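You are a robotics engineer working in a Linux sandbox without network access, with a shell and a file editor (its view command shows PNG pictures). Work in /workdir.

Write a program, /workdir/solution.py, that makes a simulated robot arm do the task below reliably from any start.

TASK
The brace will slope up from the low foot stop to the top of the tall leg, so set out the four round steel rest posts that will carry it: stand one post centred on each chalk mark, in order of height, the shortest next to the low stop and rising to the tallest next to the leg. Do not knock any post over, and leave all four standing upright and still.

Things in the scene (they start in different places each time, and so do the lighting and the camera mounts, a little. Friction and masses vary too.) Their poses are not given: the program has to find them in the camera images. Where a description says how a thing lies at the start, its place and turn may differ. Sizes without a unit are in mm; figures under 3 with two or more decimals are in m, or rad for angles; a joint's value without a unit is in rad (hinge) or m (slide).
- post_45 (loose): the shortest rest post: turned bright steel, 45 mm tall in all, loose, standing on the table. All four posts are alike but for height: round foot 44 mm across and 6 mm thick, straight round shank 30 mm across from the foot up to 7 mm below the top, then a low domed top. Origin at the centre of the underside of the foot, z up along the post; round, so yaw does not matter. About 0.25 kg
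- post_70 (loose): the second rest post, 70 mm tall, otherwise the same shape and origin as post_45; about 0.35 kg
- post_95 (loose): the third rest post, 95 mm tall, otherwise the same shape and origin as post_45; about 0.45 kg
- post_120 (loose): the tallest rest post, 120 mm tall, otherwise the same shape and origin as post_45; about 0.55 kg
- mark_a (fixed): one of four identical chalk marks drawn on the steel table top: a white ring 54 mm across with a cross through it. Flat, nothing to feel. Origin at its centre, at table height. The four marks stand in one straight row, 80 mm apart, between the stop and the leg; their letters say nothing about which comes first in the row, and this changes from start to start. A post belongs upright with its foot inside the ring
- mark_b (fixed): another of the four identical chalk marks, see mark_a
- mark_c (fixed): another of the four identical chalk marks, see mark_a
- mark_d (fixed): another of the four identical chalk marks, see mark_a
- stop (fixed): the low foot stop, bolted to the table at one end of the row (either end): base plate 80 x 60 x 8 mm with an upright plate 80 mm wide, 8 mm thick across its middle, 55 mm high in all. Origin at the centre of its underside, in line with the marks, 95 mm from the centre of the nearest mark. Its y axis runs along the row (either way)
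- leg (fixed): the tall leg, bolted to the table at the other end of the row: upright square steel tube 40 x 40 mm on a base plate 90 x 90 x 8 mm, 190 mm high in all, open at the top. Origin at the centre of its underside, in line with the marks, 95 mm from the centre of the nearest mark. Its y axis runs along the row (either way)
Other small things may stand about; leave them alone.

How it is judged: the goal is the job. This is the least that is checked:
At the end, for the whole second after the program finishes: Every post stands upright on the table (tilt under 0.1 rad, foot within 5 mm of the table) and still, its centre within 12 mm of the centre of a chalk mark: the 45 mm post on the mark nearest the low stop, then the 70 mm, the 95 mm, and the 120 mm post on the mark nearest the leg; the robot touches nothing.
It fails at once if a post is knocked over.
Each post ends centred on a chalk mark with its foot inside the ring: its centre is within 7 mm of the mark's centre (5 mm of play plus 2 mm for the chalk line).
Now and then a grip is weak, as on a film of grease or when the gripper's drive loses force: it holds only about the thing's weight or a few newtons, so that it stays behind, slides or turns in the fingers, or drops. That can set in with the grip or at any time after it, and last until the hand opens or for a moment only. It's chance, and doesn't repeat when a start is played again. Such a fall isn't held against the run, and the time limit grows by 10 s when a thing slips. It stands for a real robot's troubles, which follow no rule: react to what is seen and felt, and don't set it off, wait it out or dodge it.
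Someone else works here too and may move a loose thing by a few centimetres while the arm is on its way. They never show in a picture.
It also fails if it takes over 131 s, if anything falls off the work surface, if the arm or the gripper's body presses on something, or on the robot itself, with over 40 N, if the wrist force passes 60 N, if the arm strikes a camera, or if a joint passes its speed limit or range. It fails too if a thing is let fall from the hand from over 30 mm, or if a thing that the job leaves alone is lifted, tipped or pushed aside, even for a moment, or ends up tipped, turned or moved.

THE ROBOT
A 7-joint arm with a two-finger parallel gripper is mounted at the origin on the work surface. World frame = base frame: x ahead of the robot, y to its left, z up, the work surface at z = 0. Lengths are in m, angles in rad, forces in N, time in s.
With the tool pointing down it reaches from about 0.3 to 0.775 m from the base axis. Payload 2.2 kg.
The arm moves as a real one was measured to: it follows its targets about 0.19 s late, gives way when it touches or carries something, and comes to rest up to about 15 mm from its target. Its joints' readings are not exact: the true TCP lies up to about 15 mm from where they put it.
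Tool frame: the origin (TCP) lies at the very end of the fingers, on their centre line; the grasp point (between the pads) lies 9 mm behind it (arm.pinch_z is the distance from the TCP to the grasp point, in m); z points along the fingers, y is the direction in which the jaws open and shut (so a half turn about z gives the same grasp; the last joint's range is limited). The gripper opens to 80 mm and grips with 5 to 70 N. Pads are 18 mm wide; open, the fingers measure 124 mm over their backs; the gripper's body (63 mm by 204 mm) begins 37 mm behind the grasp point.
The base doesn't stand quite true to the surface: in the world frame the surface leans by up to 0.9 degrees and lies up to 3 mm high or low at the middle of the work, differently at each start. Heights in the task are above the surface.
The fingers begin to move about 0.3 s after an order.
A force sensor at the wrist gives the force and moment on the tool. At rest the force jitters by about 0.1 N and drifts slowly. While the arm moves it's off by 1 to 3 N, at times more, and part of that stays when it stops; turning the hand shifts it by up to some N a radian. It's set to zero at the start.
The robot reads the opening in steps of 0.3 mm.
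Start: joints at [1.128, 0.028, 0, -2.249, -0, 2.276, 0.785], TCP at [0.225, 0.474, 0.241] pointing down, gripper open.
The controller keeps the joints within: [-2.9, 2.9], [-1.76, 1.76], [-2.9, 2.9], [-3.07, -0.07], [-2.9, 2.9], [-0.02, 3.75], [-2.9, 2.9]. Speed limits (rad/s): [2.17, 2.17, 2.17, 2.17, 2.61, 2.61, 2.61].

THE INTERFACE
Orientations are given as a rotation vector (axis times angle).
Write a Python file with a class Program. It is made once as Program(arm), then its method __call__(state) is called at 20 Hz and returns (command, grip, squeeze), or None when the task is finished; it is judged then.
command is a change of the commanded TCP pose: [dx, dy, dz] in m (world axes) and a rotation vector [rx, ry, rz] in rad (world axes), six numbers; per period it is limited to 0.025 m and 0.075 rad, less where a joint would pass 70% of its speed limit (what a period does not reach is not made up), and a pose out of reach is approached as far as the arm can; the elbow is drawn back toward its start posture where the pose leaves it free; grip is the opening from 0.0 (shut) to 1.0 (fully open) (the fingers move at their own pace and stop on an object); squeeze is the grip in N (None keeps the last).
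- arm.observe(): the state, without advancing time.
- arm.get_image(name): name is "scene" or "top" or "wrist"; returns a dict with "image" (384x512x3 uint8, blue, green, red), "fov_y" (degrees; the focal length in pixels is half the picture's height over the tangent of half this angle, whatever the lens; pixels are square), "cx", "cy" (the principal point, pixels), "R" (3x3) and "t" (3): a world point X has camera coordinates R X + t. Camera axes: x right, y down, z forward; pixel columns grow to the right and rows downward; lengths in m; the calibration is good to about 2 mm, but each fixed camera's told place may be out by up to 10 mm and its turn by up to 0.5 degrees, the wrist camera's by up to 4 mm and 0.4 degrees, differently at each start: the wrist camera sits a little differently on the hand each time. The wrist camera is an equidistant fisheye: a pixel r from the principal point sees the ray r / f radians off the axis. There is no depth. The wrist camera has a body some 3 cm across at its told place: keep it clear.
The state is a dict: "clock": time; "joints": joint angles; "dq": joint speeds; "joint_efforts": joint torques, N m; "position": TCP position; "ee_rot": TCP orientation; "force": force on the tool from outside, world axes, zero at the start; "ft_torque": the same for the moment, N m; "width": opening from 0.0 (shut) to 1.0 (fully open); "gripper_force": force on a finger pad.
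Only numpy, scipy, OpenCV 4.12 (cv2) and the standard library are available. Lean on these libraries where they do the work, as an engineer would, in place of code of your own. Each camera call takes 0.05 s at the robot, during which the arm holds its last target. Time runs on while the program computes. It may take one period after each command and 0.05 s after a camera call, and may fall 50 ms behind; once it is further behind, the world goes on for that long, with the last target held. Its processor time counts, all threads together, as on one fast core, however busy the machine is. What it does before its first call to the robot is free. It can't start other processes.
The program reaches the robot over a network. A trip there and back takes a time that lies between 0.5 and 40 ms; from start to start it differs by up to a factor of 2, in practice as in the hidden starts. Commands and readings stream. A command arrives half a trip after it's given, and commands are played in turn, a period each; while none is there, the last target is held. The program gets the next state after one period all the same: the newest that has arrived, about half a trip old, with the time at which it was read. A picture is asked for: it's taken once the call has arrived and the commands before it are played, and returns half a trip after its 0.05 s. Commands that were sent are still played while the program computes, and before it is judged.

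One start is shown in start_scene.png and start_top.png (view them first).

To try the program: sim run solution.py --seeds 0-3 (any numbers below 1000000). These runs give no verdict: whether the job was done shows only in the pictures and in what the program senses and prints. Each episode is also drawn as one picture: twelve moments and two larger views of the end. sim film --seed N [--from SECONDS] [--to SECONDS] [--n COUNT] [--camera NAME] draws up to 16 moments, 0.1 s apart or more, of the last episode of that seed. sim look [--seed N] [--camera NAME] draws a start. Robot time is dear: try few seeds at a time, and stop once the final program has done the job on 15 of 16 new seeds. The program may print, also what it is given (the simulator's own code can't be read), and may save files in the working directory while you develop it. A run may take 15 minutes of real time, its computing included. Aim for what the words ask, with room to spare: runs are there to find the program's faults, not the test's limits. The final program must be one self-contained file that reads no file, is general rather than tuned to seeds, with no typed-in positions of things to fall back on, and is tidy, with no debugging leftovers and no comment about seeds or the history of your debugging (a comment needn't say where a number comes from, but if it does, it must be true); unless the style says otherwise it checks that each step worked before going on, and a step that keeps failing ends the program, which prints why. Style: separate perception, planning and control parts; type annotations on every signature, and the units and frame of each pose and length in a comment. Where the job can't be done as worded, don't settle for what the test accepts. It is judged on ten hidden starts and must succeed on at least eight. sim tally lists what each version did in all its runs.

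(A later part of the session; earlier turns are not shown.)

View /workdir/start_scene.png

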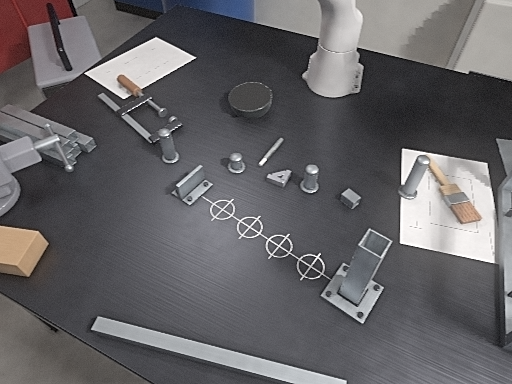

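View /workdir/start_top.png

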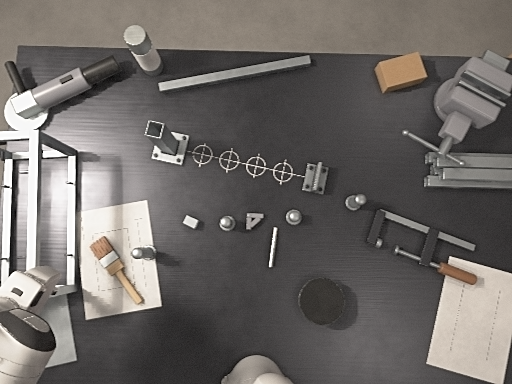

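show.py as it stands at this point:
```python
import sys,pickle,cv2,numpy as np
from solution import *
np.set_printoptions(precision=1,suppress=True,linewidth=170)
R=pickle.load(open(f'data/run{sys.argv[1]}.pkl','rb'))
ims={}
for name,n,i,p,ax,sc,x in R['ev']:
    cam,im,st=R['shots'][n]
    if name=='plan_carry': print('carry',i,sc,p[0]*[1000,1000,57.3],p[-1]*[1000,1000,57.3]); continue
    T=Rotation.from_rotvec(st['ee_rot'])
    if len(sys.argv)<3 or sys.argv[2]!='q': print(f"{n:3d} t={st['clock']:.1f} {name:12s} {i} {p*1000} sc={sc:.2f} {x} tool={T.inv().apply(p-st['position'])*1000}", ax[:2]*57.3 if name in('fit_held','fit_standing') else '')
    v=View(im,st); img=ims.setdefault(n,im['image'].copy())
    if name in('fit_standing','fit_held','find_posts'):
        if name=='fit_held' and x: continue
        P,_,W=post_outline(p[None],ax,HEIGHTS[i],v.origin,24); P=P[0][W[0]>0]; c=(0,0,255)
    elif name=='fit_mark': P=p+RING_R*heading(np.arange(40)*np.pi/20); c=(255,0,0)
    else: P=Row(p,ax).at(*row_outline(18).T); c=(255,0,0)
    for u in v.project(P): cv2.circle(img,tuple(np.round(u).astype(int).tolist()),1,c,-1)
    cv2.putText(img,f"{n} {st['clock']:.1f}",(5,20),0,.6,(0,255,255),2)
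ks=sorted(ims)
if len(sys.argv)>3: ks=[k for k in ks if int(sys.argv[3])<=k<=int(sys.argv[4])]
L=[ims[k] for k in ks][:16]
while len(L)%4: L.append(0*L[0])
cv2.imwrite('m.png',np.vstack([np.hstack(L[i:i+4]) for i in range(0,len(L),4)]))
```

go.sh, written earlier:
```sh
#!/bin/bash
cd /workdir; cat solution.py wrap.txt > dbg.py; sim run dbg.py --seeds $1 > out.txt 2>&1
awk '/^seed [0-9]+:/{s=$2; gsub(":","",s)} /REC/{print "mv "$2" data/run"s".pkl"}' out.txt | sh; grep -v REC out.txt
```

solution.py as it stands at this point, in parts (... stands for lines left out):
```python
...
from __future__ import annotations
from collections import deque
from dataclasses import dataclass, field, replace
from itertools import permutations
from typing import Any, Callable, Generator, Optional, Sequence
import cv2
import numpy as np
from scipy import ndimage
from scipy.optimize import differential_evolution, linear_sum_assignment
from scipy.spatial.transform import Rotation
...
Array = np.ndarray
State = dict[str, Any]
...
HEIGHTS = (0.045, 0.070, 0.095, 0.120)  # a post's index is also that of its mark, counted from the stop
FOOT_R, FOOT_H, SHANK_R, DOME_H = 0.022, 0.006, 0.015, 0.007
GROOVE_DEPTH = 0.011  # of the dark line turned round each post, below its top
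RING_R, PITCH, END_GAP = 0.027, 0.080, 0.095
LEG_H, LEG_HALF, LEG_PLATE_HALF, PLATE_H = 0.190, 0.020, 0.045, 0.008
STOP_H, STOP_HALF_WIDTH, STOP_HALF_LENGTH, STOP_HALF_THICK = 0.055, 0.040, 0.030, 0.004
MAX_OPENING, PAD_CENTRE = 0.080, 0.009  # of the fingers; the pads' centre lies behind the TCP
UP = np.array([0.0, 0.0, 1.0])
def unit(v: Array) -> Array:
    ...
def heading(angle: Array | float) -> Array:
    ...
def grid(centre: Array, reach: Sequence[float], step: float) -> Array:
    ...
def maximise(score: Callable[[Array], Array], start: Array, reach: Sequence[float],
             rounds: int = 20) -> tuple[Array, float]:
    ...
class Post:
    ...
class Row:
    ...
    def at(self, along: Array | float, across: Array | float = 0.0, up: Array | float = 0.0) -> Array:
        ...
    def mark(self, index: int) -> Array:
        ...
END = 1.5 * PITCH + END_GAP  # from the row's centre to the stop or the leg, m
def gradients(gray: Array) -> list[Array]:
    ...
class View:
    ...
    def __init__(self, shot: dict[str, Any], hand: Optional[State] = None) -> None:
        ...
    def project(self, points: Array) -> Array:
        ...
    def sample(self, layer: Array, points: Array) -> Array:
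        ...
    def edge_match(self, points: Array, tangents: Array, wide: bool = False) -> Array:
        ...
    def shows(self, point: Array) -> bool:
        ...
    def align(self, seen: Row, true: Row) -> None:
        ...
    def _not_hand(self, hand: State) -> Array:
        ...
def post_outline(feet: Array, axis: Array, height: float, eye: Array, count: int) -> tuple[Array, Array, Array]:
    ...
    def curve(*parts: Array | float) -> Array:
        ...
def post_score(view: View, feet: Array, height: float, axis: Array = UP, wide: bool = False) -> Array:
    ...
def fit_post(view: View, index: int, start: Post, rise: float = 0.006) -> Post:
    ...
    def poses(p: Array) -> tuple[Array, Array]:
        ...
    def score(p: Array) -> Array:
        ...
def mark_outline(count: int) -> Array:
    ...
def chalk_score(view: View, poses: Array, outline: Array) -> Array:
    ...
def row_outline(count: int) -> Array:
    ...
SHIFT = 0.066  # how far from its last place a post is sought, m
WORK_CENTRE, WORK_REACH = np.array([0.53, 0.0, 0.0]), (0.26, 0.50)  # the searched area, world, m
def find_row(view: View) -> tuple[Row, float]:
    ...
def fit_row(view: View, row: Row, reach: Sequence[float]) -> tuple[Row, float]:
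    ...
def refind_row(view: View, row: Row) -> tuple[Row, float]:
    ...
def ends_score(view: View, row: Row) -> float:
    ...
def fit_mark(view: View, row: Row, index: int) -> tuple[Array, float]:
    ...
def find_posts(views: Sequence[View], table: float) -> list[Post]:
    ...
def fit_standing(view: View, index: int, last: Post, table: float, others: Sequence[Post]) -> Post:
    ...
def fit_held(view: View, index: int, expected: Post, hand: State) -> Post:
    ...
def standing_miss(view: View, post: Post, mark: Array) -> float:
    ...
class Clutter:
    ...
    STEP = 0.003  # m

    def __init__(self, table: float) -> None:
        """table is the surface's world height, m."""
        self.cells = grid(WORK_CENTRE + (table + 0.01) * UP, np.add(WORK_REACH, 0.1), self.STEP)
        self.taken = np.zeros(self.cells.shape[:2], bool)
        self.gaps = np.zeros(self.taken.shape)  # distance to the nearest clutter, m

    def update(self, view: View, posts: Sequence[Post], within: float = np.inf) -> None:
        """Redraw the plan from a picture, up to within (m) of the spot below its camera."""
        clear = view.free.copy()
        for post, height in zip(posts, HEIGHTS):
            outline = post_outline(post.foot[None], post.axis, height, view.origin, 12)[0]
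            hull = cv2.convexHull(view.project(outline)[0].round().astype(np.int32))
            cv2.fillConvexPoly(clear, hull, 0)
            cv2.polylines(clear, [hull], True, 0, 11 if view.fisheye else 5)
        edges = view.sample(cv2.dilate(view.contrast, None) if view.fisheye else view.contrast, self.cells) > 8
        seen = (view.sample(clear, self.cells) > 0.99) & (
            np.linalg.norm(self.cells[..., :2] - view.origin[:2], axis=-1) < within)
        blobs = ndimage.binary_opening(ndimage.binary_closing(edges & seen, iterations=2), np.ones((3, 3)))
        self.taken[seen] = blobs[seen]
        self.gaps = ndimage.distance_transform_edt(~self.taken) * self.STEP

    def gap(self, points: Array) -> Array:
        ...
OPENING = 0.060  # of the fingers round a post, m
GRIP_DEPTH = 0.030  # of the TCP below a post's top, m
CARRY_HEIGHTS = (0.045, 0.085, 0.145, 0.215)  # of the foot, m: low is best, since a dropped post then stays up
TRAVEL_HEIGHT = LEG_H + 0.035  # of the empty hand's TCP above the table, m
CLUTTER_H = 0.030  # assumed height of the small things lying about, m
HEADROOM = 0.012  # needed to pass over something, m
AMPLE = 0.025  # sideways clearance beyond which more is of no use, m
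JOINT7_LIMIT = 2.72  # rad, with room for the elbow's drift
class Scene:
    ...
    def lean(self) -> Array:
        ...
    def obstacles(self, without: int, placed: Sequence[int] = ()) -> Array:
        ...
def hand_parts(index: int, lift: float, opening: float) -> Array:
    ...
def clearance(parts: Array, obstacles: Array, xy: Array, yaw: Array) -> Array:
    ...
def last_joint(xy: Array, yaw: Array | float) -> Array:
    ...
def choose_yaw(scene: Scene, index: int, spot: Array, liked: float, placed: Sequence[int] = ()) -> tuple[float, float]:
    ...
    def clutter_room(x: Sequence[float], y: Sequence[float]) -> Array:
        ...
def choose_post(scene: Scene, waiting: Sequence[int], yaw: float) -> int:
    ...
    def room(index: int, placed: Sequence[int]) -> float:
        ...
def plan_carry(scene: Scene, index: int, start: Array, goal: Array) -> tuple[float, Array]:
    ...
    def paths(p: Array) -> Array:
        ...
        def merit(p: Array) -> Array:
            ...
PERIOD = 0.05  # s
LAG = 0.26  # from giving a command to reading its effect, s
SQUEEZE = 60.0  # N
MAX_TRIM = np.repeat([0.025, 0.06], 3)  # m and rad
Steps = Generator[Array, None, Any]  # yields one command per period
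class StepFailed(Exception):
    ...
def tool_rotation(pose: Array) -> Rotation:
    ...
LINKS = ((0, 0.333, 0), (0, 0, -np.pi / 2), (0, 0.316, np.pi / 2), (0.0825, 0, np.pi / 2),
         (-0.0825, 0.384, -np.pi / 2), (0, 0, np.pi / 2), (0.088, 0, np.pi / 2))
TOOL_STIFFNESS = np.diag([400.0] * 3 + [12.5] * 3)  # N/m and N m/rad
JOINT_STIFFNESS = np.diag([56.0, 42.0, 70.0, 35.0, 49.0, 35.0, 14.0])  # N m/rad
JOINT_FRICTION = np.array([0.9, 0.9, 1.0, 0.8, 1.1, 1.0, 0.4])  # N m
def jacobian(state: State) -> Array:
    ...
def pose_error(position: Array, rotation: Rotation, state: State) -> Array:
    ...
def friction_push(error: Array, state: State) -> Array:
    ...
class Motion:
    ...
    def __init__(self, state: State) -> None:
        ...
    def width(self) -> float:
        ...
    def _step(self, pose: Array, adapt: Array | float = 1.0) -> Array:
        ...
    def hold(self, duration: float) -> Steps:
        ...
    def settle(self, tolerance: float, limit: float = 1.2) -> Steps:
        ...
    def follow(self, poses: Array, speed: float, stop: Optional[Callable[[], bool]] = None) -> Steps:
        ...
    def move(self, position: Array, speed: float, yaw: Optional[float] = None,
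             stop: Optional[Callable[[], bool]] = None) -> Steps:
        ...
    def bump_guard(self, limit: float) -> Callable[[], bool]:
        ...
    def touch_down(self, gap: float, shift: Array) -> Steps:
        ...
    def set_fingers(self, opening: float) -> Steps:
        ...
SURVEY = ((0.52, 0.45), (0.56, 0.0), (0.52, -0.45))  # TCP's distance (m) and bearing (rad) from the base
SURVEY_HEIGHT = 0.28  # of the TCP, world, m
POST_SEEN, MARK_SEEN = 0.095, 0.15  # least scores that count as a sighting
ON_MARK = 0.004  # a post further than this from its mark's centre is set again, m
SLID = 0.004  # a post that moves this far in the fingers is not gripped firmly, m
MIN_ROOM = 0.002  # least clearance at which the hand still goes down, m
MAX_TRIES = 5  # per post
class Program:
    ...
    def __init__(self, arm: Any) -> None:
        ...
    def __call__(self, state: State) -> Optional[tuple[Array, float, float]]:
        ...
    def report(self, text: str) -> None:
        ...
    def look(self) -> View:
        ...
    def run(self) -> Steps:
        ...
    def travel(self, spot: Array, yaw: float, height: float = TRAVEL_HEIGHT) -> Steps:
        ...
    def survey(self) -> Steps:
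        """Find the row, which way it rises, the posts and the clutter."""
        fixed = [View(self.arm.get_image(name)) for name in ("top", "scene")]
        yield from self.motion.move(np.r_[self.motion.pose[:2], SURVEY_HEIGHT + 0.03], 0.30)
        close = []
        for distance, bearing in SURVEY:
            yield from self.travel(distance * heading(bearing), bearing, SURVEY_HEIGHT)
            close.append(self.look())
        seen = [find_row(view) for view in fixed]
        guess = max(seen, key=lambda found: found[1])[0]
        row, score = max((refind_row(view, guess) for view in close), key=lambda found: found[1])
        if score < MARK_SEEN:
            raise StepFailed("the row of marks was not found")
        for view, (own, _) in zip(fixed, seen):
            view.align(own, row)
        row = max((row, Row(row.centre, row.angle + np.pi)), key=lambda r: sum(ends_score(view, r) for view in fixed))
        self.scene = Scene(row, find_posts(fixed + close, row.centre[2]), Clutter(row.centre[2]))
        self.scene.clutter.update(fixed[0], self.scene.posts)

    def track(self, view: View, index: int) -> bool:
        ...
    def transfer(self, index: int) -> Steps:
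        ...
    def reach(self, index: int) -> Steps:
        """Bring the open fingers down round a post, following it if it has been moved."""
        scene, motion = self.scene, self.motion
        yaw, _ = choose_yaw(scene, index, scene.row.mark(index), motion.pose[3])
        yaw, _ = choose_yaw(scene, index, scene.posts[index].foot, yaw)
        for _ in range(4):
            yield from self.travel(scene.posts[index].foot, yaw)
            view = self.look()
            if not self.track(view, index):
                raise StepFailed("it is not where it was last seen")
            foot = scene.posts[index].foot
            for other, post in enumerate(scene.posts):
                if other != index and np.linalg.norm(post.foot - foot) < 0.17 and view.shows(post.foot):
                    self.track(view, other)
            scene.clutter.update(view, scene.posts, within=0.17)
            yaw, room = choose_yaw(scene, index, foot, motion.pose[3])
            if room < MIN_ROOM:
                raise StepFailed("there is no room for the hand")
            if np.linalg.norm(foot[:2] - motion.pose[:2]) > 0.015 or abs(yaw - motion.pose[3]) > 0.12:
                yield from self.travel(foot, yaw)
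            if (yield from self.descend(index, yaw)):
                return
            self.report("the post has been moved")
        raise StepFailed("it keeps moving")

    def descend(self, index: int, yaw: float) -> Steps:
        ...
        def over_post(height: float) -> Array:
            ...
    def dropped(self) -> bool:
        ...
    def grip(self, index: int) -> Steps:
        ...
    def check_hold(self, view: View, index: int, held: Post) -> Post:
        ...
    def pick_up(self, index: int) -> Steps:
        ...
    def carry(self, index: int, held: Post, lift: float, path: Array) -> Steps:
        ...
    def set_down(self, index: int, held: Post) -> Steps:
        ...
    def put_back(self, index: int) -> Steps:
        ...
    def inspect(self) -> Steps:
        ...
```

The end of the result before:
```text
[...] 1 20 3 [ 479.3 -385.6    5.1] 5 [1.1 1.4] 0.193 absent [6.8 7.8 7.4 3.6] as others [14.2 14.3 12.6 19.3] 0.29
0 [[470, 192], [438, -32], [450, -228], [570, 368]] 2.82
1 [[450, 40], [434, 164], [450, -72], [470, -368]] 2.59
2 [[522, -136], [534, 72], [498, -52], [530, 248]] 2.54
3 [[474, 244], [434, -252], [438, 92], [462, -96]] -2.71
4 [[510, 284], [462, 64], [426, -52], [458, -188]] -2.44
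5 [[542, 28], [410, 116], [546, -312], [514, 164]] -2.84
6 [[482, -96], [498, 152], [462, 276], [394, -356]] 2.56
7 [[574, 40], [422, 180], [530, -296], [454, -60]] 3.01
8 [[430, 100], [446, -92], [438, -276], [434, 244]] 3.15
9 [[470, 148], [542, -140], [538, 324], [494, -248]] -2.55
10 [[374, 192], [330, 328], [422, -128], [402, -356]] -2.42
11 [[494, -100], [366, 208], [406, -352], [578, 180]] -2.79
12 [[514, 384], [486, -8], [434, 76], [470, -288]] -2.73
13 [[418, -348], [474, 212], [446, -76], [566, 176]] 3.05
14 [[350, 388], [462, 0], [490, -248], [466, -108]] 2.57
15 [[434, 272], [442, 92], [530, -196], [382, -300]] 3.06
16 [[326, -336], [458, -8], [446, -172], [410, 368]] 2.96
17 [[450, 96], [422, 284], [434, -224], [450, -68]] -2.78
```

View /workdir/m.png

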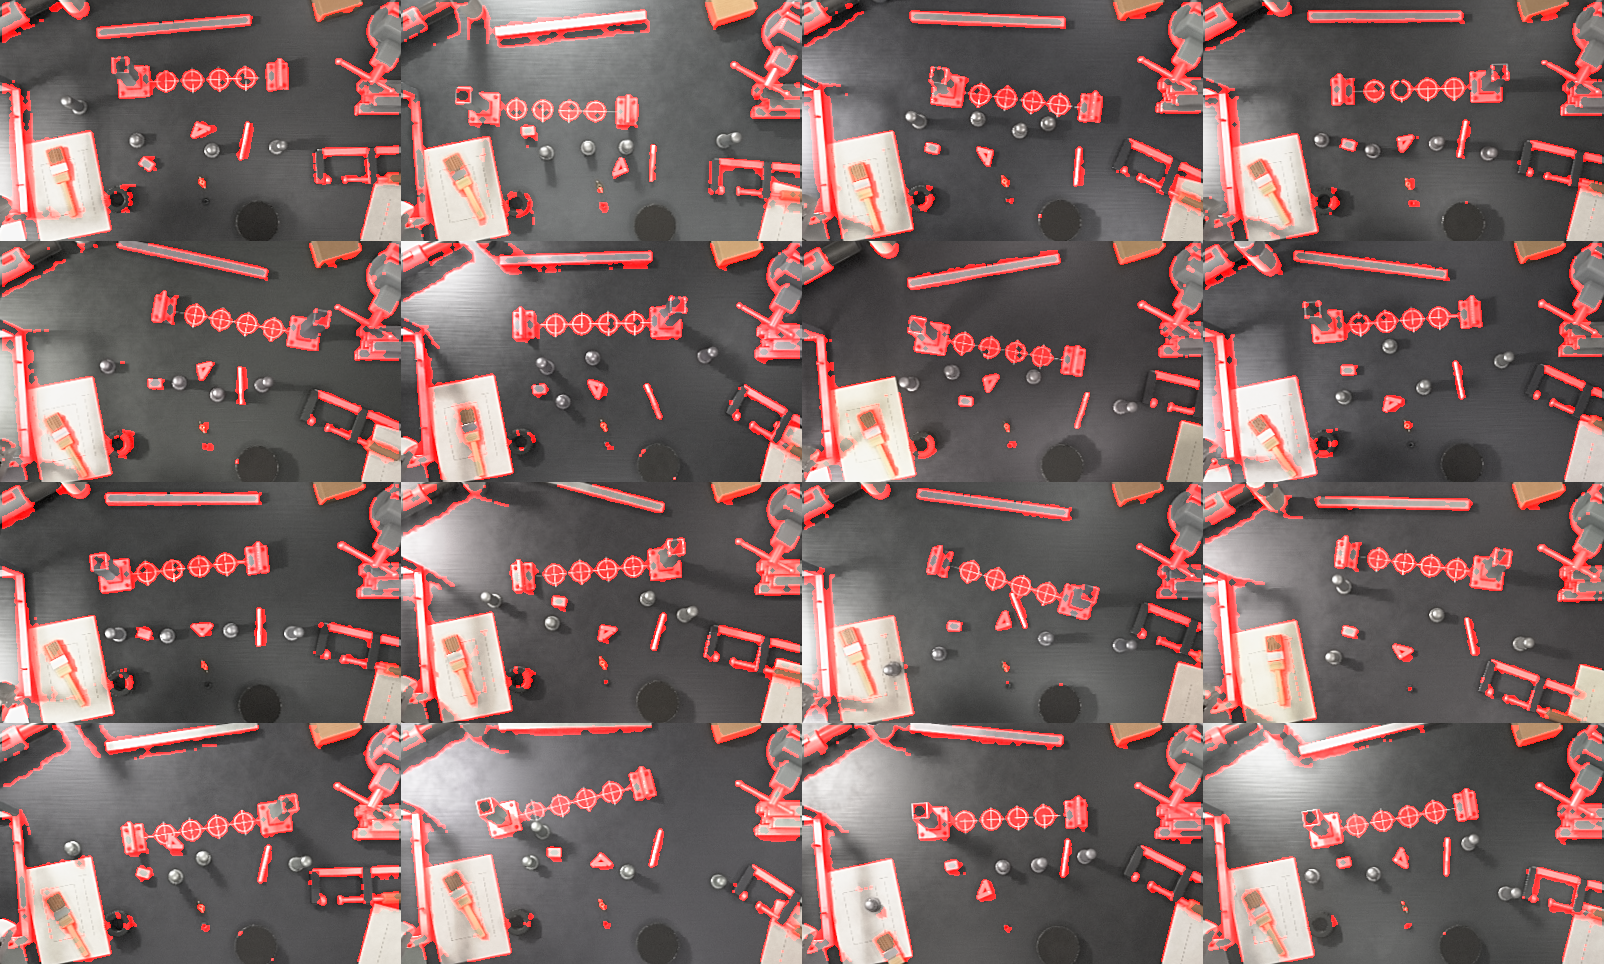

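```bash
cd /workdir; python3 - <<'E'
exec(open('ed.py').read())
cut("    def update(self, view","    def gap(",'''    def update(self, view: View, posts: Sequence[Post], row: Row) -> None:
        """Redraw the plan from a picture; from the wrist, only the part that is seen steeply from above."""
        clear = view.free.copy()
        for post, height in zip(posts, HEIGHTS):
            outline = post_outline(post.foot[None], post.axis, height, view.origin, 12)[0]
            hull = cv2.convexHull(view.project(outline)[0].round().astype(np.int32))
            cv2.fillConvexPoly(clear, hull, 0)
            cv2.polylines(clear, [hull], True, 0, 11 if view.fisheye else 5)
        seen = view.sample(clear, self.cells) > 0.99
        if view.fisheye:
            seen &= np.linalg.norm(self.cells[..., :2] - view.origin[:2], axis=-1) < 0.17
        along, across = (np.abs((self.cells - row.centre) @ heading(row.angle + turn)) for turn in (0, np.pi / 2))
        chalked = (along < 2 * PITCH) & (across < 1.4 * RING_R)
        edges = view.sample(cv2.dilate(view.contrast, None) if view.fisheye else view.contrast, self.cells) > 8
        blobs = ndimage.binary_opening(ndimage.binary_closing(edges & seen & ~chalked, iterations=2), np.ones((3, 3)))
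        self.taken[seen] = blobs[seen]
        self.gaps = ndimage.distance_transform_edt(~self.taken) * self.STEP

''')
rep("update(fixed[0], self.scene.posts)","update(fixed[0], self.scene.posts, row)")
rep("update(view, scene.posts, within=0.17)","update(view, scene.posts, scene.row)")
save()
E
./go.sh 0-1; python3 show.py 0;python3 show.py 1
```

```text
seed 0: stopped at 151.01 s: out of time (151.01 s, 14.26 s of it while the program computed)
  peaks (forces smoothed over 0.04 s; joint_speed as a share of its limit): {'wrist_N': 6.34, 'joint_speed': 0.52}
  printed:
      26.4 s  the 120 mm post is set
      45.3 s  the 95 mm post is set
      54.6 s  the grip is weak; taking a new one
      67.0 s  the 70 mm post is set
      77.4 s  the grip is weak; taking a new one
      86.4 s  the grip is weak; taking a new one
      95.4 s  the grip is weak; taking a new one
     101.9 s  the 45 mm post: it keeps slipping
     110.5 s  the grip is weak; taking a new one
     133.9 s  the 45 mm post: it does not come down on the centre of its mark
     150.2 s  the 45 mm post is set
seed 1: stopped at 141.01 s: out of time (141.01 s, 14.95 s of it while the program computed)
  peaks (forces smoothed over 0.04 s; joint_speed as a share of its limit): {'wrist_N': 7.35, 'joint_speed': 0.41}
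  printed:
      26.9 s  the 120 mm post is set
      45.6 s  the 95 mm post is set
      62.4 s  the 70 mm post is set
      85.8 s  the 45 mm post: it does not come down on the centre of its mark
      95.0 s  the 45 mm post: it cannot be made out in the fingers
     110.7 s  the 45 mm post: its mark cannot be made out
     120.0 s  the 45 mm post: it cannot be made out in the fingers
     138.5 s  the 45 mm post is set
seed 0 drawn, picture: /workdir/pics/film_23_0.png
seed 1 drawn, picture: /workdir/pics/film_23_1.png
2 run
  4 t=6.7 refind_row   -1 [659.1 -30.4  10.4] sc=0.30 None tool=[  88.8 -258.3  270.1] 
  4 t=6.7 refind_row   -1 [650.1 -31.3  10.7] sc=0.50 None tool=[  81.1 -253.5  269.9] 
  4 t=6.7 refind_row   -1 [643.4 -28.3   2.4] sc=0.42 None tool=[  73.8 -253.3  278.2] 
  4 t=6.7 find_posts   0 [462.  176.   10.7] sc=0.22 None tool=[-178.7 -357.7  270.8] 
  4 t=6.7 find_posts   1 [434.  -52.   10.7] sc=0.24 None tool=[-104.1 -140.4  270.7] 
  4 t=6.7 find_posts   2 [ 450.  -244.    10.7] sc=0.23 None tool=[ -5.8  25.3 270.4] 
  4 t=6.7 find_posts   3 [562.  348.   10.7] sc=0.22 None tool=[-164.  -556.1  270.6] 
  5 t=12.1 fit_standing 3 [573.3 353.4  10.7] sc=0.23 None tool=[ -3.5  -9.8 225.2] [-1.9  0.2]
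  6 t=13.6 fit_standing 3 [570.  356.7  10.3] sc=0.28 None tool=[ -1.7  -0.5 134.3] [-1.8  0.4]
  7 t=15.2 fit_standing 3 [568.5 358.5  10.8] sc=0.22 None tool=[-2.6  0.6 88.8] [-1.9  0.5]
carry 3 0.045 [565.5 359.3 -70.7] [644.   88.5 -71.9]
  8 t=18.4 fit_held     3 [567.5 358.7  55.3] sc=0.21 None tool=[-0.9  1.  90.6] [-2.2  1.3]
  9 t=22.7 fit_held     3 [643.5  89.2  55.3] sc=0.18 None tool=[-1.6  1.3 90.9] [-2.3  1.1]
  9 t=22.7 fit_mark     3 [647.1  96.2   9.6] sc=0.26 None tool=[ -8.   -2.9 136.7] 
 10 t=24.1 fit_held     3 [647.5  93.4  18.9] sc=0.15 None tool=[ 1.   1.7 91.1] [-2.2  2.3]
 10 t=24.1 fit_mark     3 [646.6  96.9  11.1] sc=0.28 None tool=[-2.8  1.7 98.9] 
 11 t=25.4 fit_held     3 [648.2  97.5   7.8] sc=0.17 None tool=[-0.1  1.2 91.1] [-2.3  1.5]
 11 t=25.4 fit_mark     3 [646.6  97.4  10.6] sc=0.30 None tool=[-0.5  2.7 88.2] 
 12 t=29.6 fit_standing 2 [ 443.9 -241.5   10.5] sc=0.22 None tool=[ -5.8  10.2 224.4] [ 0.2 -0.4]
 13 t=31.6 fit_standing 2 [ 445.1 -235.9    5.1] sc=0.25 None tool=[ -7.2   5.1 114.4] [-0.3  0.4]
 14 t=33.4 fit_standing 2 [ 445.6 -233.8    4.1] sc=0.22 None tool=[-3.2 -0.6 65.6] [-0.6  0.7]
carry 2 0.045 [ 444.8 -233.1  -77.1] [650.6  17.5 -78.1]
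 15 t=36.7 fit_held     2 [ 445.1 -232.7   48.6] sc=0.15 None tool=[-0.4  1.2 64.5] [-0.9  0.1]
 16 t=40.0 fit_held     2 [650.6  17.3  53.8] sc=0.16 None tool=[-1.7  1.8 64.8] [-0.8  0.3]
 16 t=40.0 fit_mark     2 [649.6  16.3   8.3] sc=0.33 None tool=[ -1.6   3.9 110.2] 
 17 t=41.7 fit_held     2 [650.   11.3  17.7] sc=0.15 None tool=[ 2.6  2.2 64.8] [-1.1  2.8]
 17 t=41.7 fit_mark     2 [649.1  17.3   9.8] sc=0.27 None tool=[-3.6  2.  72.7] 
 18 t=42.9 fit_held     2 [652.1  14.6  21.7] sc=0.13 None tool=[ 2.7  1.6 64. ] [-1.6  1.8]
 18 t=42.9 fit_mark     2 [649.3  17.3   9.4] sc=0.27 None tool=[-0.7  4.1 76.2] 
 19 t=44.3 fit_held     2 [647.1  20.    7.6] sc=0.15 None tool=[-0.1  1.8 65. ] [-1.1  1.3]
 19 t=44.3 fit_mark     2 [649.   17.8   9.7] sc=0.31 None tool=[ 2.6  0.2 62.9] 
 20 t=48.0 fit_standing 1 [439.8 -45.3  10.6] sc=0.18 None tool=[ -5.3  -0.6 223.5] [-1.5 -0.3]
 21 t=49.8 fit_standing 1 [439.7 -38.    5.5] sc=0.21 None tool=[-7.4  5.4 87.9] [-0.6  1.3]
 22 t=51.5 fit_standing 1 [439.3 -36.8   5.9] sc=0.16 None tool=[-1.2  1.1 38.2] [-0.3  1.8]
carry 1 0.045 [ 439.1  -35.6 -116.7] [ 653.1  -62.1 -113.5]
 23 t=56.6 fit_standing 1 [442.9 -38.7   5.9] sc=0.21 None tool=[ 1.4 -5.1 84.1] [-0.3  1.2]
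 24 t=58.2 fit_standing 1 [442.4 -37.7   5.8] sc=0.16 None tool=[-1.   1.3 38.2] [-0.4  1.7]
 25 t=60.6 fit_held     1 [444.1 -33.9  50.2] sc=0.10 None tool=[-4.3  1.1 39.8] [-1.1 -0.1]
 26 t=63.2 fit_held     1 [653.6 -60.   53.4] sc=0.11 None tool=[-1.6  1.5 39. ] [-0.8  0.8]
 26 t=63.2 fit_mark     1 [653.9 -63.3   8.8] sc=0.35 None tool=[ 1.1  1.  83.7] 
 27 t=64.7 fit_held     1 [654.2 -63.2  18.7] sc=0.10 None tool=[-0.7  1.3 38.8] [-0.7  1.4]
 27 t=64.7 fit_mark     1 [653.4 -62.2   9.3] sc=0.28 None tool=[-1.3  2.6 48.2] 
 28 t=66.0 fit_held     1 [653.2 -62.8   7.7] sc=0.12 None tool=[-0.   1.3 38.4] [-0.4  1.9]
 28 t=66.0 fit_mark     1 [653.3 -61.7   9.1] sc=0.29 None tool=[-1.   1.6 37. ] 
 29 t=71.1 fit_standing 0 [468.7 180.2  10.6] sc=0.17 None tool=[  1.3  -8.7 224. ] [ 1.1 -1.2]
 30 t=73.2 fit_standing 0 [465.7 184.5   9.4] sc=0.17 None tool=[-7.5 -4.6 59.8] [-0.6 -0.1]
 31 t=74.8 fit_standing 0 [465.8 185.6   9.6] sc=0.16 None tool=[-0.2 -1.5 13.8] [-1.3 -0.4]
carry 0 0.045 [465.6 184.5  -7.6] [ 657.3 -141.6  -63.5]
 32 t=77.4 fit_held     0 [467.5 184.8  44.5] sc=0.10 None tool=[ 2.1 -0.3 24.4] [-17.5  -0.3]
 33 t=82.3 fit_standing 0 [466.1 184.1   9.8] sc=0.18 None tool=[-2.9  0.4 58. ] [-0.6 -0. ]
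 34 t=83.9 fit_standing 0 [465.9 184.9   9.7] sc=0.17 None tool=[ 0.6 -1.4 14.1] [-1.1 -0.2]
 35 t=86.4 fit_held     0 [468.1 183.4  46.8] sc=0.10 None tool=[ 2.2 -0.4 22.4] [-13.8  -0.8]
 36 t=91.3 fit_standing 0 [466.6 182.3  10. ] sc=0.18 None tool=[-3.   0.9 58. ] [-0.4  0.1]
 37 t=92.9 fit_standing 0 [466.4 183.1   9.7] sc=0.17 None tool=[ 0.9 -1.  14.4] [-1.2 -0.2]
 38 t=95.4 fit_held     0 [470.  181.   48.7] sc=0.09 None tool=[ 3.5 -0.4 20.7] [-13.6  -0.5]
 39 t=100.3 fit_standing 0 [467.4 180.1   9.8] sc=0.19 None tool=[-4.3  0.8 58.1] [-0.4 -0.1]
 40 t=101.9 fit_standing 0 [467.1 181.    9.8] sc=0.17 None tool=[ 0.7 -1.6 14.1] [-1.  -0.2]
 41 t=104.4 fit_standing 0 [470.2 176.1   9.8] sc=0.19 None tool=[  1.2   2.7 223.1] [ 1.3 -1.5]
 42 t=106.3 fit_standing 0 [466.9 180.5   9.4] sc=0.18 None tool=[-7.  -3.3 58.3] [-0.5 -0.2]
 43 t=107.9 fit_standing 0 [466.9 181.5   9.5] sc=0.17 None tool=[-0.6 -1.4 13.7] [-1.1 -0.3]
carry 0 0.045 [466.7 180.4 -16.6] [ 657.3 -141.6  -63.5]
 44 t=112.5 fit_standing 0 [468.8 182.    9.7] sc=0.19 None tool=[ 2.4 -2.3 59.3] [ 0.  -0.2]
 45 t=114.1 fit_standing 0 [469.  182.4   9.7] sc=0.17 None tool=[ 0.2 -0.3 13.4] [-1.1 -0.1]
 46 t=116.5 fit_held     0 [468.6 181.2  54.9] sc=0.08 None tool=[-0.3  0.3 14.4] [-2.8 -0. ]
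 47 t=120.9 fit_held     0 [ 656.5 -140.6   51.4] sc=0.12 None tool=[-0.8  1.2 15.4] [-2.4  2.4]
 47 t=120.9 fit_mark     0 [ 653.1 -143.4    7.7] sc=0.41 None tool=[-0.6  6.  59. ] 
 48 t=122.5 fit_held     0 [ 651.8 -133.5   -2.9] sc=0.10 None tool=[-10.4  -1.   36.9] [  2.1 -12. ]
 48 t=122.5 fit_mark     0 [ 653.1 -142.7    8.7] sc=0.23 None tool=[-1.5  1.7 25.3] 
 49 t=124.0 fit_held     0 [ 652.  -145.3   21.1] sc=0.14 None tool=[-11.9  -0.5  34.5] [ 1.3 -2.5]
 49 t=124.0 fit_mark     0 [ 653.9 -141.1    7.2] sc=0.22 None tool=[-17.9  -4.5  47.3] 
 50 t=125.2 fit_held     0 [ 652.3 -142.9   18.2] sc=0.14 None tool=[-12.   -1.3  34.2] [-2.4  0.2]
 50 t=125.2 fit_mark     0 [ 654.2 -140.1    5.7] sc=0.23 None tool=[-17.1  -4.5  45.7] 
 51 t=127.2 fit_held     0 [ 655.1 -140.2   -9. ] sc=0.13 None tool=[-12.5  -1.1  34.3] [-2.4 -1.4]
 51 t=127.2 fit_mark     0 [ 653.7 -139.8    6.5] sc=0.17 None tool=[-8.9  0.3 19.2] 
 52 t=128.5 fit_held     0 [ 656.7 -139.8    9.9] sc=0.14 None tool=[-11.8  -1.8  34.2] [-2.7 -0.9]
 52 t=128.5 fit_mark     0 [ 654.2 -140.6   10. ] sc=0.22 None tool=[-12.1   0.8  34. ] 
 53 t=129.9 fit_held     0 [ 649.8 -140.5   -7.6] sc=0.13 None tool=[-12.1  -1.   34.1] [-2.1 -1.1]
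 53 t=129.9 fit_mark     0 [ 654.  -140.1    9.8] sc=0.18 None tool=[-5.5 -4.5 17.8] 
 54 t=131.1 fit_held     0 [ 656.2 -140.3   12.7] sc=0.14 None tool=[-11.6  -1.7  33.7] [-2.4 -0.8]
 54 t=131.1 fit_mark     0 [ 654.1 -140.7    9.6] sc=0.21 None tool=[-13.2   0.3  36.5] 
 55 t=132.7 fit_held     0 [ 650.7 -140.4   -9. ] sc=0.13 None tool=[-12.6  -0.8  34.5] [-2.2 -1.3]
 55 t=132.7 fit_mark     0 [ 653.9 -140.6   10.3] sc=0.17 None tool=[-5.5 -3.2 16.4] 
 56 t=138.9 fit_standing 0 [ 658.  -150.6   10.3] sc=0.28 None tool=[-53.6   6.5 216.8] [-0.2 -0.9]
 56 t=138.9 fit_standing 1 [651.3 -69.4   9.1] sc=0.25 None tool=[-131.4   -4.9  195.2] [-1.2  0.1]
 57 t=140.9 fit_standing 0 [ 655.8 -145.7    6.9] sc=0.19 None tool=[-6.8  4.2 63.2] [-0.9  0.5]
 58 t=142.7 fit_standing 0 [ 656.  -144.9    7.7] sc=0.17 None tool=[-0.6 -0.6 13.4] [-0.9  1.3]
carry 0 0.045 [ 655.6 -145.6  -78.4] [ 653.9 -140.6  -86.1]
 59 t=145.3 fit_held     0 [ 653.6 -143.7   50. ] sc=0.10 None tool=[-1.7  1.1 14.7] [-0.2  2.6]
 60 t=146.3 fit_held     0 [ 651.7 -137.7   53.9] sc=0.09 None tool=[-2.5  1.8 15.9] [-0.1  2.7]
 60 t=146.3 fit_mark     0 [ 654.4 -143.2    8.5] sc=0.43 None tool=[ 2.8  0.  61.3] 
 61 t=147.8 fit_held     0 [ 655.8 -144.5   21.6] sc=0.08 None tool=[-1.4  1.6 15. ] [-1.6  2.5]
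 61 t=147.8 fit_mark     0 [ 654.1 -142.2    8.9] sc=0.24 None tool=[-3.9  3.4 27.6] 
  4 t=6.7 refind_row   -1 [578.7 116.5  10.4] sc=0.43 None tool=[ -47.7 -355.2  270.5] 
  4 t=6.7 refind_row   -1 [572.3 112.2   0.5] sc=0.47 None tool=[ -51.5 -348.6  280.5] 
  4 t=6.7 refind_row   -1 [567.  119.   -9.8] sc=0.39 None tool=[ -59.3 -352.3  290.8] 
  4 t=6.7 find_posts   0 [458.   16.    0.5] sc=0.24 None tool=[-112.3 -212.   280.8] 
  4 t=6.7 find_posts   1 [442.  140.    0.5] sc=0.23 None tool=[-180.9 -316.6  281. ] 
  4 t=6.7 find_posts   2 [ 458.  -100.     0.5] sc=0.25 None tool=[ -61.5 -107.7  280.7] 
  4 t=6.7 find_posts   3 [ 478.  -392.     0.5] sc=0.25 None tool=[ 84.2 146.1 280.3] 
  5 t=11.0 fit_standing 3 [ 469.8 -393.8    0.4] sc=0.16 None tool=[ -8.   10.3 223.7] [0.8 1.2]
  6 t=12.5 fit_standing 3 [ 472.7 -391.3    5.2] sc=0.19 None tool=[  1.8  -0.5 127.7] [1.  1.3]
  7 t=14.5 fit_standing 3 [ 473.8 -390.6    6.4] sc=0.18 None tool=[-0.7 -1.1 89.2] [1.1 1.3]
carry 3 0.045 [ 474.3 -389.2  -46. ] [575.  232.1 -46.4]
  8 t=16.9 fit_held     3 [ 475.3 -388.5   50.7] sc=0.15 None tool=[-0.2 -2.8 88.6] [0.9 1.6]
  9 t=23.0 fit_held     3 [574.6 228.3  45.4] sc=0.14 None tool=[-0.6 -2.9 89.6] [0.9 1.5]
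  9 t=23.0 fit_mark     3 [582.7 240.5   3.1] sc=0.31 None tool=[ -4.2 -18.4 131.4] 
 10 t=24.7 fit_held     3 [584.8 242.1  15.9] sc=0.14 None tool=[-0.6 -2.9 88.3] [1.  1.2]
 10 t=24.7 fit_mark     3 [582.4 240.8   5.1] sc=0.27 None tool=[-1.3 -0.5 99.2] 
 11 t=25.9 fit_held     3 [582.5 239.8   5.1] sc=0.17 None tool=[-0.1 -2.6 88.7] [1.2 1.3]
 11 t=25.9 fit_mark     3 [582.1 240.8   5.3] sc=0.30 None tool=[-1.1 -3.1 88.4] 
 12 t=30.0 fit_standing 2 [462.2 -95.8   0.4] sc=0.15 None tool=[ -1.4 -11.8 224.8] [-0.6  1.3]
 12 t=30.0 fit_standing 0 [459.4  19.1   0.5] sc=0.16 None tool=[-107.9  -54.8  222.4] [-0.3  1.2]
 13 t=32.1 fit_standing 2 [462.1 -91.4   3.7] sc=0.16 None tool=[ -3.8  -2.  105.1] [0.2 0.9]
 14 t=33.6 fit_standing 2 [462.4 -90.3   4.6] sc=0.18 None tool=[-0.3 -2.7 63. ] [0.  0.7]
carry 2 0.045 [462.4 -90.4 -65.9] [580.3 160.9 -67. ]
 15 t=36.0 fit_held     2 [466.6 -87.2  48.5] sc=0.12 None tool=[-2.  -4.6 64.3] [-0.1  1. ]
 16 t=38.9 fit_held     2 [582.6 163.9  47.2] sc=0.12 None tool=[-3.6 -4.  65.4] [-0.4  2. ]
 16 t=38.9 fit_mark     2 [580.9 160.1   3.8] sc=0.34 None tool=[ -1.3  -1.8 108.9] 
 17 t=40.3 fit_held     2 [581.2 158.2  15.9] sc=0.12 None tool=[-2.1 -3.5 63.1] [0.2 1. ]
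 17 t=40.3 fit_mark     2 [580.3 160.5   5.4] sc=0.27 None tool=[-4.8 -3.8 73.5] 
 18 t=41.8 fit_held     2 [581.8 159.1   3.9] sc=0.14 None tool=[-1.3 -3.6 63.7] [-0.2  1.9]
 18 t=41.8 fit_mark     2 [579.9 161.1   4.7] sc=0.30 None tool=[-3.8 -2.6 62.9] 
 19 t=43.0 fit_held     2 [582.8 162.2  23.1] sc=0.12 None tool=[-2.4 -4.  63.6] [-0.2  1.4]
 19 t=43.0 fit_mark     2 [580.4 160.7   5. ] sc=0.27 None tool=[-2.2 -1.4 81.8] 
 20 t=44.6 fit_held     2 [579.3 159.2   3.9] sc=0.14 None tool=[-1.3 -3.7 63.8] [-0.2  1.9]
 20 t=44.6 fit_mark     2 [580.  161.    5.3] sc=0.30 None tool=[-2.7 -5.  62.4] 
 21 t=48.8 fit_standing 1 [445.  145.1   0.4] sc=0.16 None tool=[  7.   -9.9 223.6] [-2.2  1.1]
 21 t=48.8 fit_standing 0 [461.6  18.1   0.5] sc=0.13 None tool=[ 16.5 117.8 226.1] [-2.2  2.9]
 21 t=48.8 fit_standing 2 [576.4 158.1   5.3] sc=0.14 None tool=[138.9 -15.4 216.2] [-0.3  0.4]
 21 t=48.8 fit_standing 3 [579.5 238.    5.3] sc=0.15 None tool=[146.3 -95.  214.3] [-0.3  0.4]
 22 t=52.0 fit_standing 1 [441.7 149.4   4.2] sc=0.16 None tool=[ 0.1 -2.4 79.1] [0.1 0.4]
 23 t=53.6 fit_standing 1 [441.4 150.5   4.2] sc=0.15 None tool=[ 0.8 -1.7 38.9] [-1.  -0.2]
carry 1 0.045 [441.8 149.6  20.6] [578.2  81.  -68.9]
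 24 t=56.1 fit_held     1 [442.2 149.4  49.2] sc=0.10 None tool=[ 1.2 -1.7 39.3] [-2.4  1.2]
 25 t=58.4 fit_held     1 [578.3  82.2  48.6] sc=0.12 None tool=[-0.4 -3.1 40.5] [-0.7  3.2]
 25 t=58.4 fit_mark     1 [577.3  80.8   4. ] sc=0.35 None tool=[ 0.1 -2.5 85.1] 
 26 t=60.1 fit_held     1 [577.8  80.7  15.7] sc=0.10 None tool=[-0.6 -3.6 38.9] [-0.4  2.4]
 26 t=60.1 fit_mark     1 [577.   81.2   5.3] sc=0.28 None tool=[-1.5 -3.2 49.3] 
 27 t=61.4 fit_held     1 [577.2  80.4   3.9] sc=0.12 None tool=[ 0.4 -3.1 39.2] [-0.6  2.9]
 27 t=61.4 fit_mark     1 [576.8  81.6   5.2] sc=0.30 None tool=[-0.9 -3.1 37.9] 
 28 t=65.0 fit_standing 0 [465.   18.6   0.6] sc=0.17 None tool=[ -2.9  -7.6 223.6] [0.7 0.1]
 28 t=65.0 fit_standing 1 [579.2  76.5   5.1] sc=0.22 None tool=[ -74.5 -113.5  216.3] [-1.1 -0.4]
 29 t=67.1 fit_standing 0 [463.3  23.9   5.3] sc=0.19 None tool=[-6.   5.  53.2] [-0.2  0.2]
 30 t=68.7 fit_standing 0 [463.2  24.6   5.2] sc=0.14 None tool=[-1.2 -0.2 14. ] [-0.3  0.6]
carry 0 0.045 [ 463.2   24.  -100.1] [575.    1.6 -99.4]
 31 t=71.2 fit_held     0 [466.4  24.3  50.1] sc=0.09 None tool=[-0.4 -3.8 14.8] [-0.1  3.2]
 32 t=72.9 fit_held     0 [578.1   0.6  47.8] sc=0.08 None tool=[-0.6 -3.5 15.7] [-0.5  3.5]
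 32 t=72.9 fit_mark     0 [576.1  -0.7   3.9] sc=0.42 None tool=[ 0.1 -1.9 59.6] 
 33 t=74.3 fit_held     0 [574.7  -6.3  17.7] sc=0.08 None tool=[ 5.  -2.9 12.1] [0.9 5.6]
 33 t=74.3 fit_mark     0 [575.4  -0.3   5.5] sc=0.24 None tool=[-1.2 -2.8 24.2] 
 34 t=75.3 fit_held     0 [577.1  -1.7  17.6] sc=0.08 None tool=[ 5.7 -3.9 11. ] [-0.4  0.8]
 34 t=75.3 fit_mark     0 [575.4  -0.2   4.7] sc=0.28 None tool=[ 5.3 -2.2 24. ] 
 35 t=76.4 fit_held     0 [575.    5.5   6.5] sc=0.08 None tool=[ 0.7 -3.3 14.2] [-0.4 -0.8]
 35 t=76.4 fit_mark     0 [575.4   0.    4.9] sc=0.26 None tool=[ 6.2 -4.6 15.5] 
 36 t=77.9 fit_held     0 [578.1   0.6  27.7] sc=0.08 None tool=[ 5.1 -4.4 11.2] [-0.8  1.5]
 36 t=77.9 fit_mark     0 [575.7  -0.4   4.6] sc=0.35 None tool=[ 8.  -2.5 34.2] 
 37 t=79.6 fit_held     0 [575.7   3.6   6.8] sc=0.08 None tool=[ 1.1 -3.8 13.9] [-1.3 -0.7]
 37 t=79.6 fit_mark     0 [575.2  -0.1   5.2] sc=0.25 None tool=[ 4.9 -4.  15.3] 
 38 t=81.0 fit_held     0 [577.3  -0.6  27.9] sc=0.08 None tool=[ 5.1 -4.2 11. ] [-0.3  0.9]
 38 t=81.0 fit_mark     0 [575.7  -0.4   4.4] sc=0.34 None tool=[ 6.7 -2.9 34.4] 
 39 t=82.8 fit_held     0 [576.2   3.5   7.1] sc=0.08 None tool=[ 1.1 -3.9 13.6] [-1.6 -0.8]
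 39 t=82.8 fit_mark     0 [575.4  -0.    4.9] sc=0.26 None tool=[ 4.9 -3.7 15.5] 
 40 t=84.2 fit_held     0 [577.7  -0.5  27.8] sc=0.08 None tool=[ 5.  -4.2 11. ] [-0.4  0.8]
 40 t=84.2 fit_mark     0 [575.7  -0.3   4.2] sc=0.33 None tool=[ 6.7 -2.4 34.5] 
 41 t=88.8 fit_standing 0 [576.9  -2.3   4.3] sc=0.16 None tool=[ 17.5  -1.9 223.5] [-2.4 -2. ]
 41 t=88.8 fit_standing 1 [577.8  70.    5. ] sc=0.14 None tool=[-53.8   9.3 227.7] [-0.2  0.3]
 41 t=88.8 fit_standing 2 [578.2 146.2   5.3] sc=0.09 None tool=[-128.8   21.7  232.5] [-0.2  0.3]
 42 t=90.9 fit_standing 0 [575.3   4.1   4.6] sc=0.16 None tool=[-9.2  0.8 57.6] [0.1 0.4]
 43 t=92.5 fit_standing 0 [575.1   4.7   4.4] sc=0.14 None tool=[-0.7  0.4 14.4] [-0.1  1.7]
carry 0 0.045 [575.3   4.2 -96.9] [575.7  -0.3 -93.9]
 44 t=95.0 fit_held     0 [579.1   3.7  48.1] sc=0.07 None tool=[-1.1 -4.2 15.6] [-0.5  4.6]
 45 t=101.0 fit_standing 0 [581.   -2.9   4.5] sc=0.18 None tool=[  4.   -6.9 223.7] [-1.1 -1.9]
 45 t=101.0 fit_standing 1 [578.4  70.9   4.9] sc=0.15 None tool=[-69.5  -0.1 222.1] [-0.6  0.4]
 45 t=101.0 fit_standing 2 [578.7 147.4   5.2] sc=0.10 None tool=[-145.9    4.1  220.5] [-0.1  0.5]
 46 t=103.0 fit_standing 0 [579.    3.    4.1] sc=0.16 None tool=[-8.2  1.6 58.7] [0.4 0.8]
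 47 t=104.7 fit_standing 0 [579.2   3.3   4.7] sc=0.14 None tool=[-0.1  0.  13.6] [-0.4  1.8]
carry 0 0.045 [579.2   3.2 -94.1] [575.7  -0.3 -93.9]
 48 t=107.2 fit_held     0 [582.5   3.   48.4] sc=0.08 None tool=[-0.3 -4.2 14.3] [-0.9  3.8]
 49 t=108.0 fit_held     0 [578.    6.1  48.8] sc=0.08 None tool=[-6.9 -2.9 14.3] [-0.3 -4.8]
 49 t=108.0 fit_mark     0 [575.8  -0.4   3.8] sc=0.42 None tool=[-1.  -1.7 59.4] 
 50 t=109.6 fit_held     0 [575.7   0.   12.4] sc=0.08 None tool=[-8.4 -2.3 17.7] [0.3 1.9]
 50 t=109.6 fit_mark     0 [575.3   0.5   4.5] sc=0.18 None tool=[-9.8 -2.1 25.6] 
 51 t=110.7 fit_held     0 [574.7  -5.6  -6.3] sc=0.09 None tool=[-3.6 -1.8 28.7] [ 3.7 17.7]
 51 t=110.7 fit_mark     0 [575.1  -0.5   6.8] sc=0.13 None tool=[-7.1 -1.6 15.1] 
 52 t=113.8 fit_standing 0 [578.5 -13.8   4.4] sc=0.13 None tool=[-19.1  -6.5 223.5] [-1.8 -0.3]
 52 t=113.8 fit_standing 1 [578.7  70.8   4.9] sc=0.15 None tool=[-102.9   -0.3  213. ] [-1.  1.]
 52 t=113.8 fit_standing 2 [579.  147.5   5.2] sc=0.10 None tool=[-178.8    5.1  203.7] [-0.3  0.4]
 53 t=115.9 fit_standing 0 [575.9  -6.4   4.3] sc=0.16 None tool=[-8.1  1.9 58.1] [0.1 0.6]
 54 t=117.5 fit_standing 0 [575.9  -5.9   4.9] sc=0.12 None tool=[-1.1  0.2 13.8] [-0.2  1.2]
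carry 0 0.045 [575.9  -6.2 -95.2] [575.3   0.5 -93.8]
 55 t=120.0 fit_held     0 [579.5  -5.   48.1] sc=0.07 None tool=[-1.3 -4.2 15.3] [-0.5  3.9]
 56 t=126.0 fit_standing 0 [581.3 -12.7   5. ] sc=0.16 None tool=[  3.1  -6.2 224.1] [-2.1 -1.9]
 56 t=126.0 fit_standing 1 [578.2  70.7   4.8] sc=0.15 None tool=[-79.8   3.5 222.9] [-0.5  0.2]
 56 t=126.0 fit_standing 2 [578.5 146.9   5.2] sc=0.09 None tool=[-155.7    9.2  221.3] [-0.8  0.4]
 57 t=128.1 fit_standing 0 [579.5  -6.    4.4] sc=0.17 None tool=[-10.1   1.   58.6] [-0.1  0.6]
 58 t=129.7 fit_standing 0 [579.5  -5.1   4.3] sc=0.13 None tool=[-0.9  0.2 14.4] [-0.2  1.5]
carry 0 0.045 [579.5  -5.9 -95.1] [575.3   0.5 -93.8]
 59 t=132.2 fit_held     0 [583.4  -5.1  47.9] sc=0.07 None tool=[-1.3 -4.2 15.6] [-0.6  4.3]
 60 t=133.1 fit_held     0 [576.9   5.8  43.2] sc=0.08 None tool=[-4.  -2.6 21.7] [1.7 6.5]
 60 t=133.1 fit_mark     0 [575.9  -0.6   4.3] sc=0.44 None tool=[ 1.8 -2.4 60.8] 
 61 t=134.7 fit_held     0 [575.9  -4.8  14.7] sc=0.08 None tool=[ 1.1 -2.4 23.5] [ 0.7 10.6]
 61 t=134.7 fit_mark     0 [575.1   0.1   4.5] sc=0.27 None tool=[-2.8 -1.2 34. ] 
 62 t=136.1 fit_held     0 [576.7   1.5  17.3] sc=0.08 None tool=[ 2.  -3.3 21.7] [-2.7 -1.9]
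 62 t=136.1 fit_mark     0 [574.8  -0.5   3.9] sc=0.34 None tool=[ 7.5 -1.3 34.1] 
 63 t=137.6 fit_held     0 [574.7   1.9  -0. ] sc=0.07 None tool=[ 0.6 -3.2 23.8] [-0.9  0.3]
 63 t=137.6 fit_mark     0 [574.5  -0.3   4.3] sc=0.25 None tool=[ 1.6 -3.2 19.1]
```

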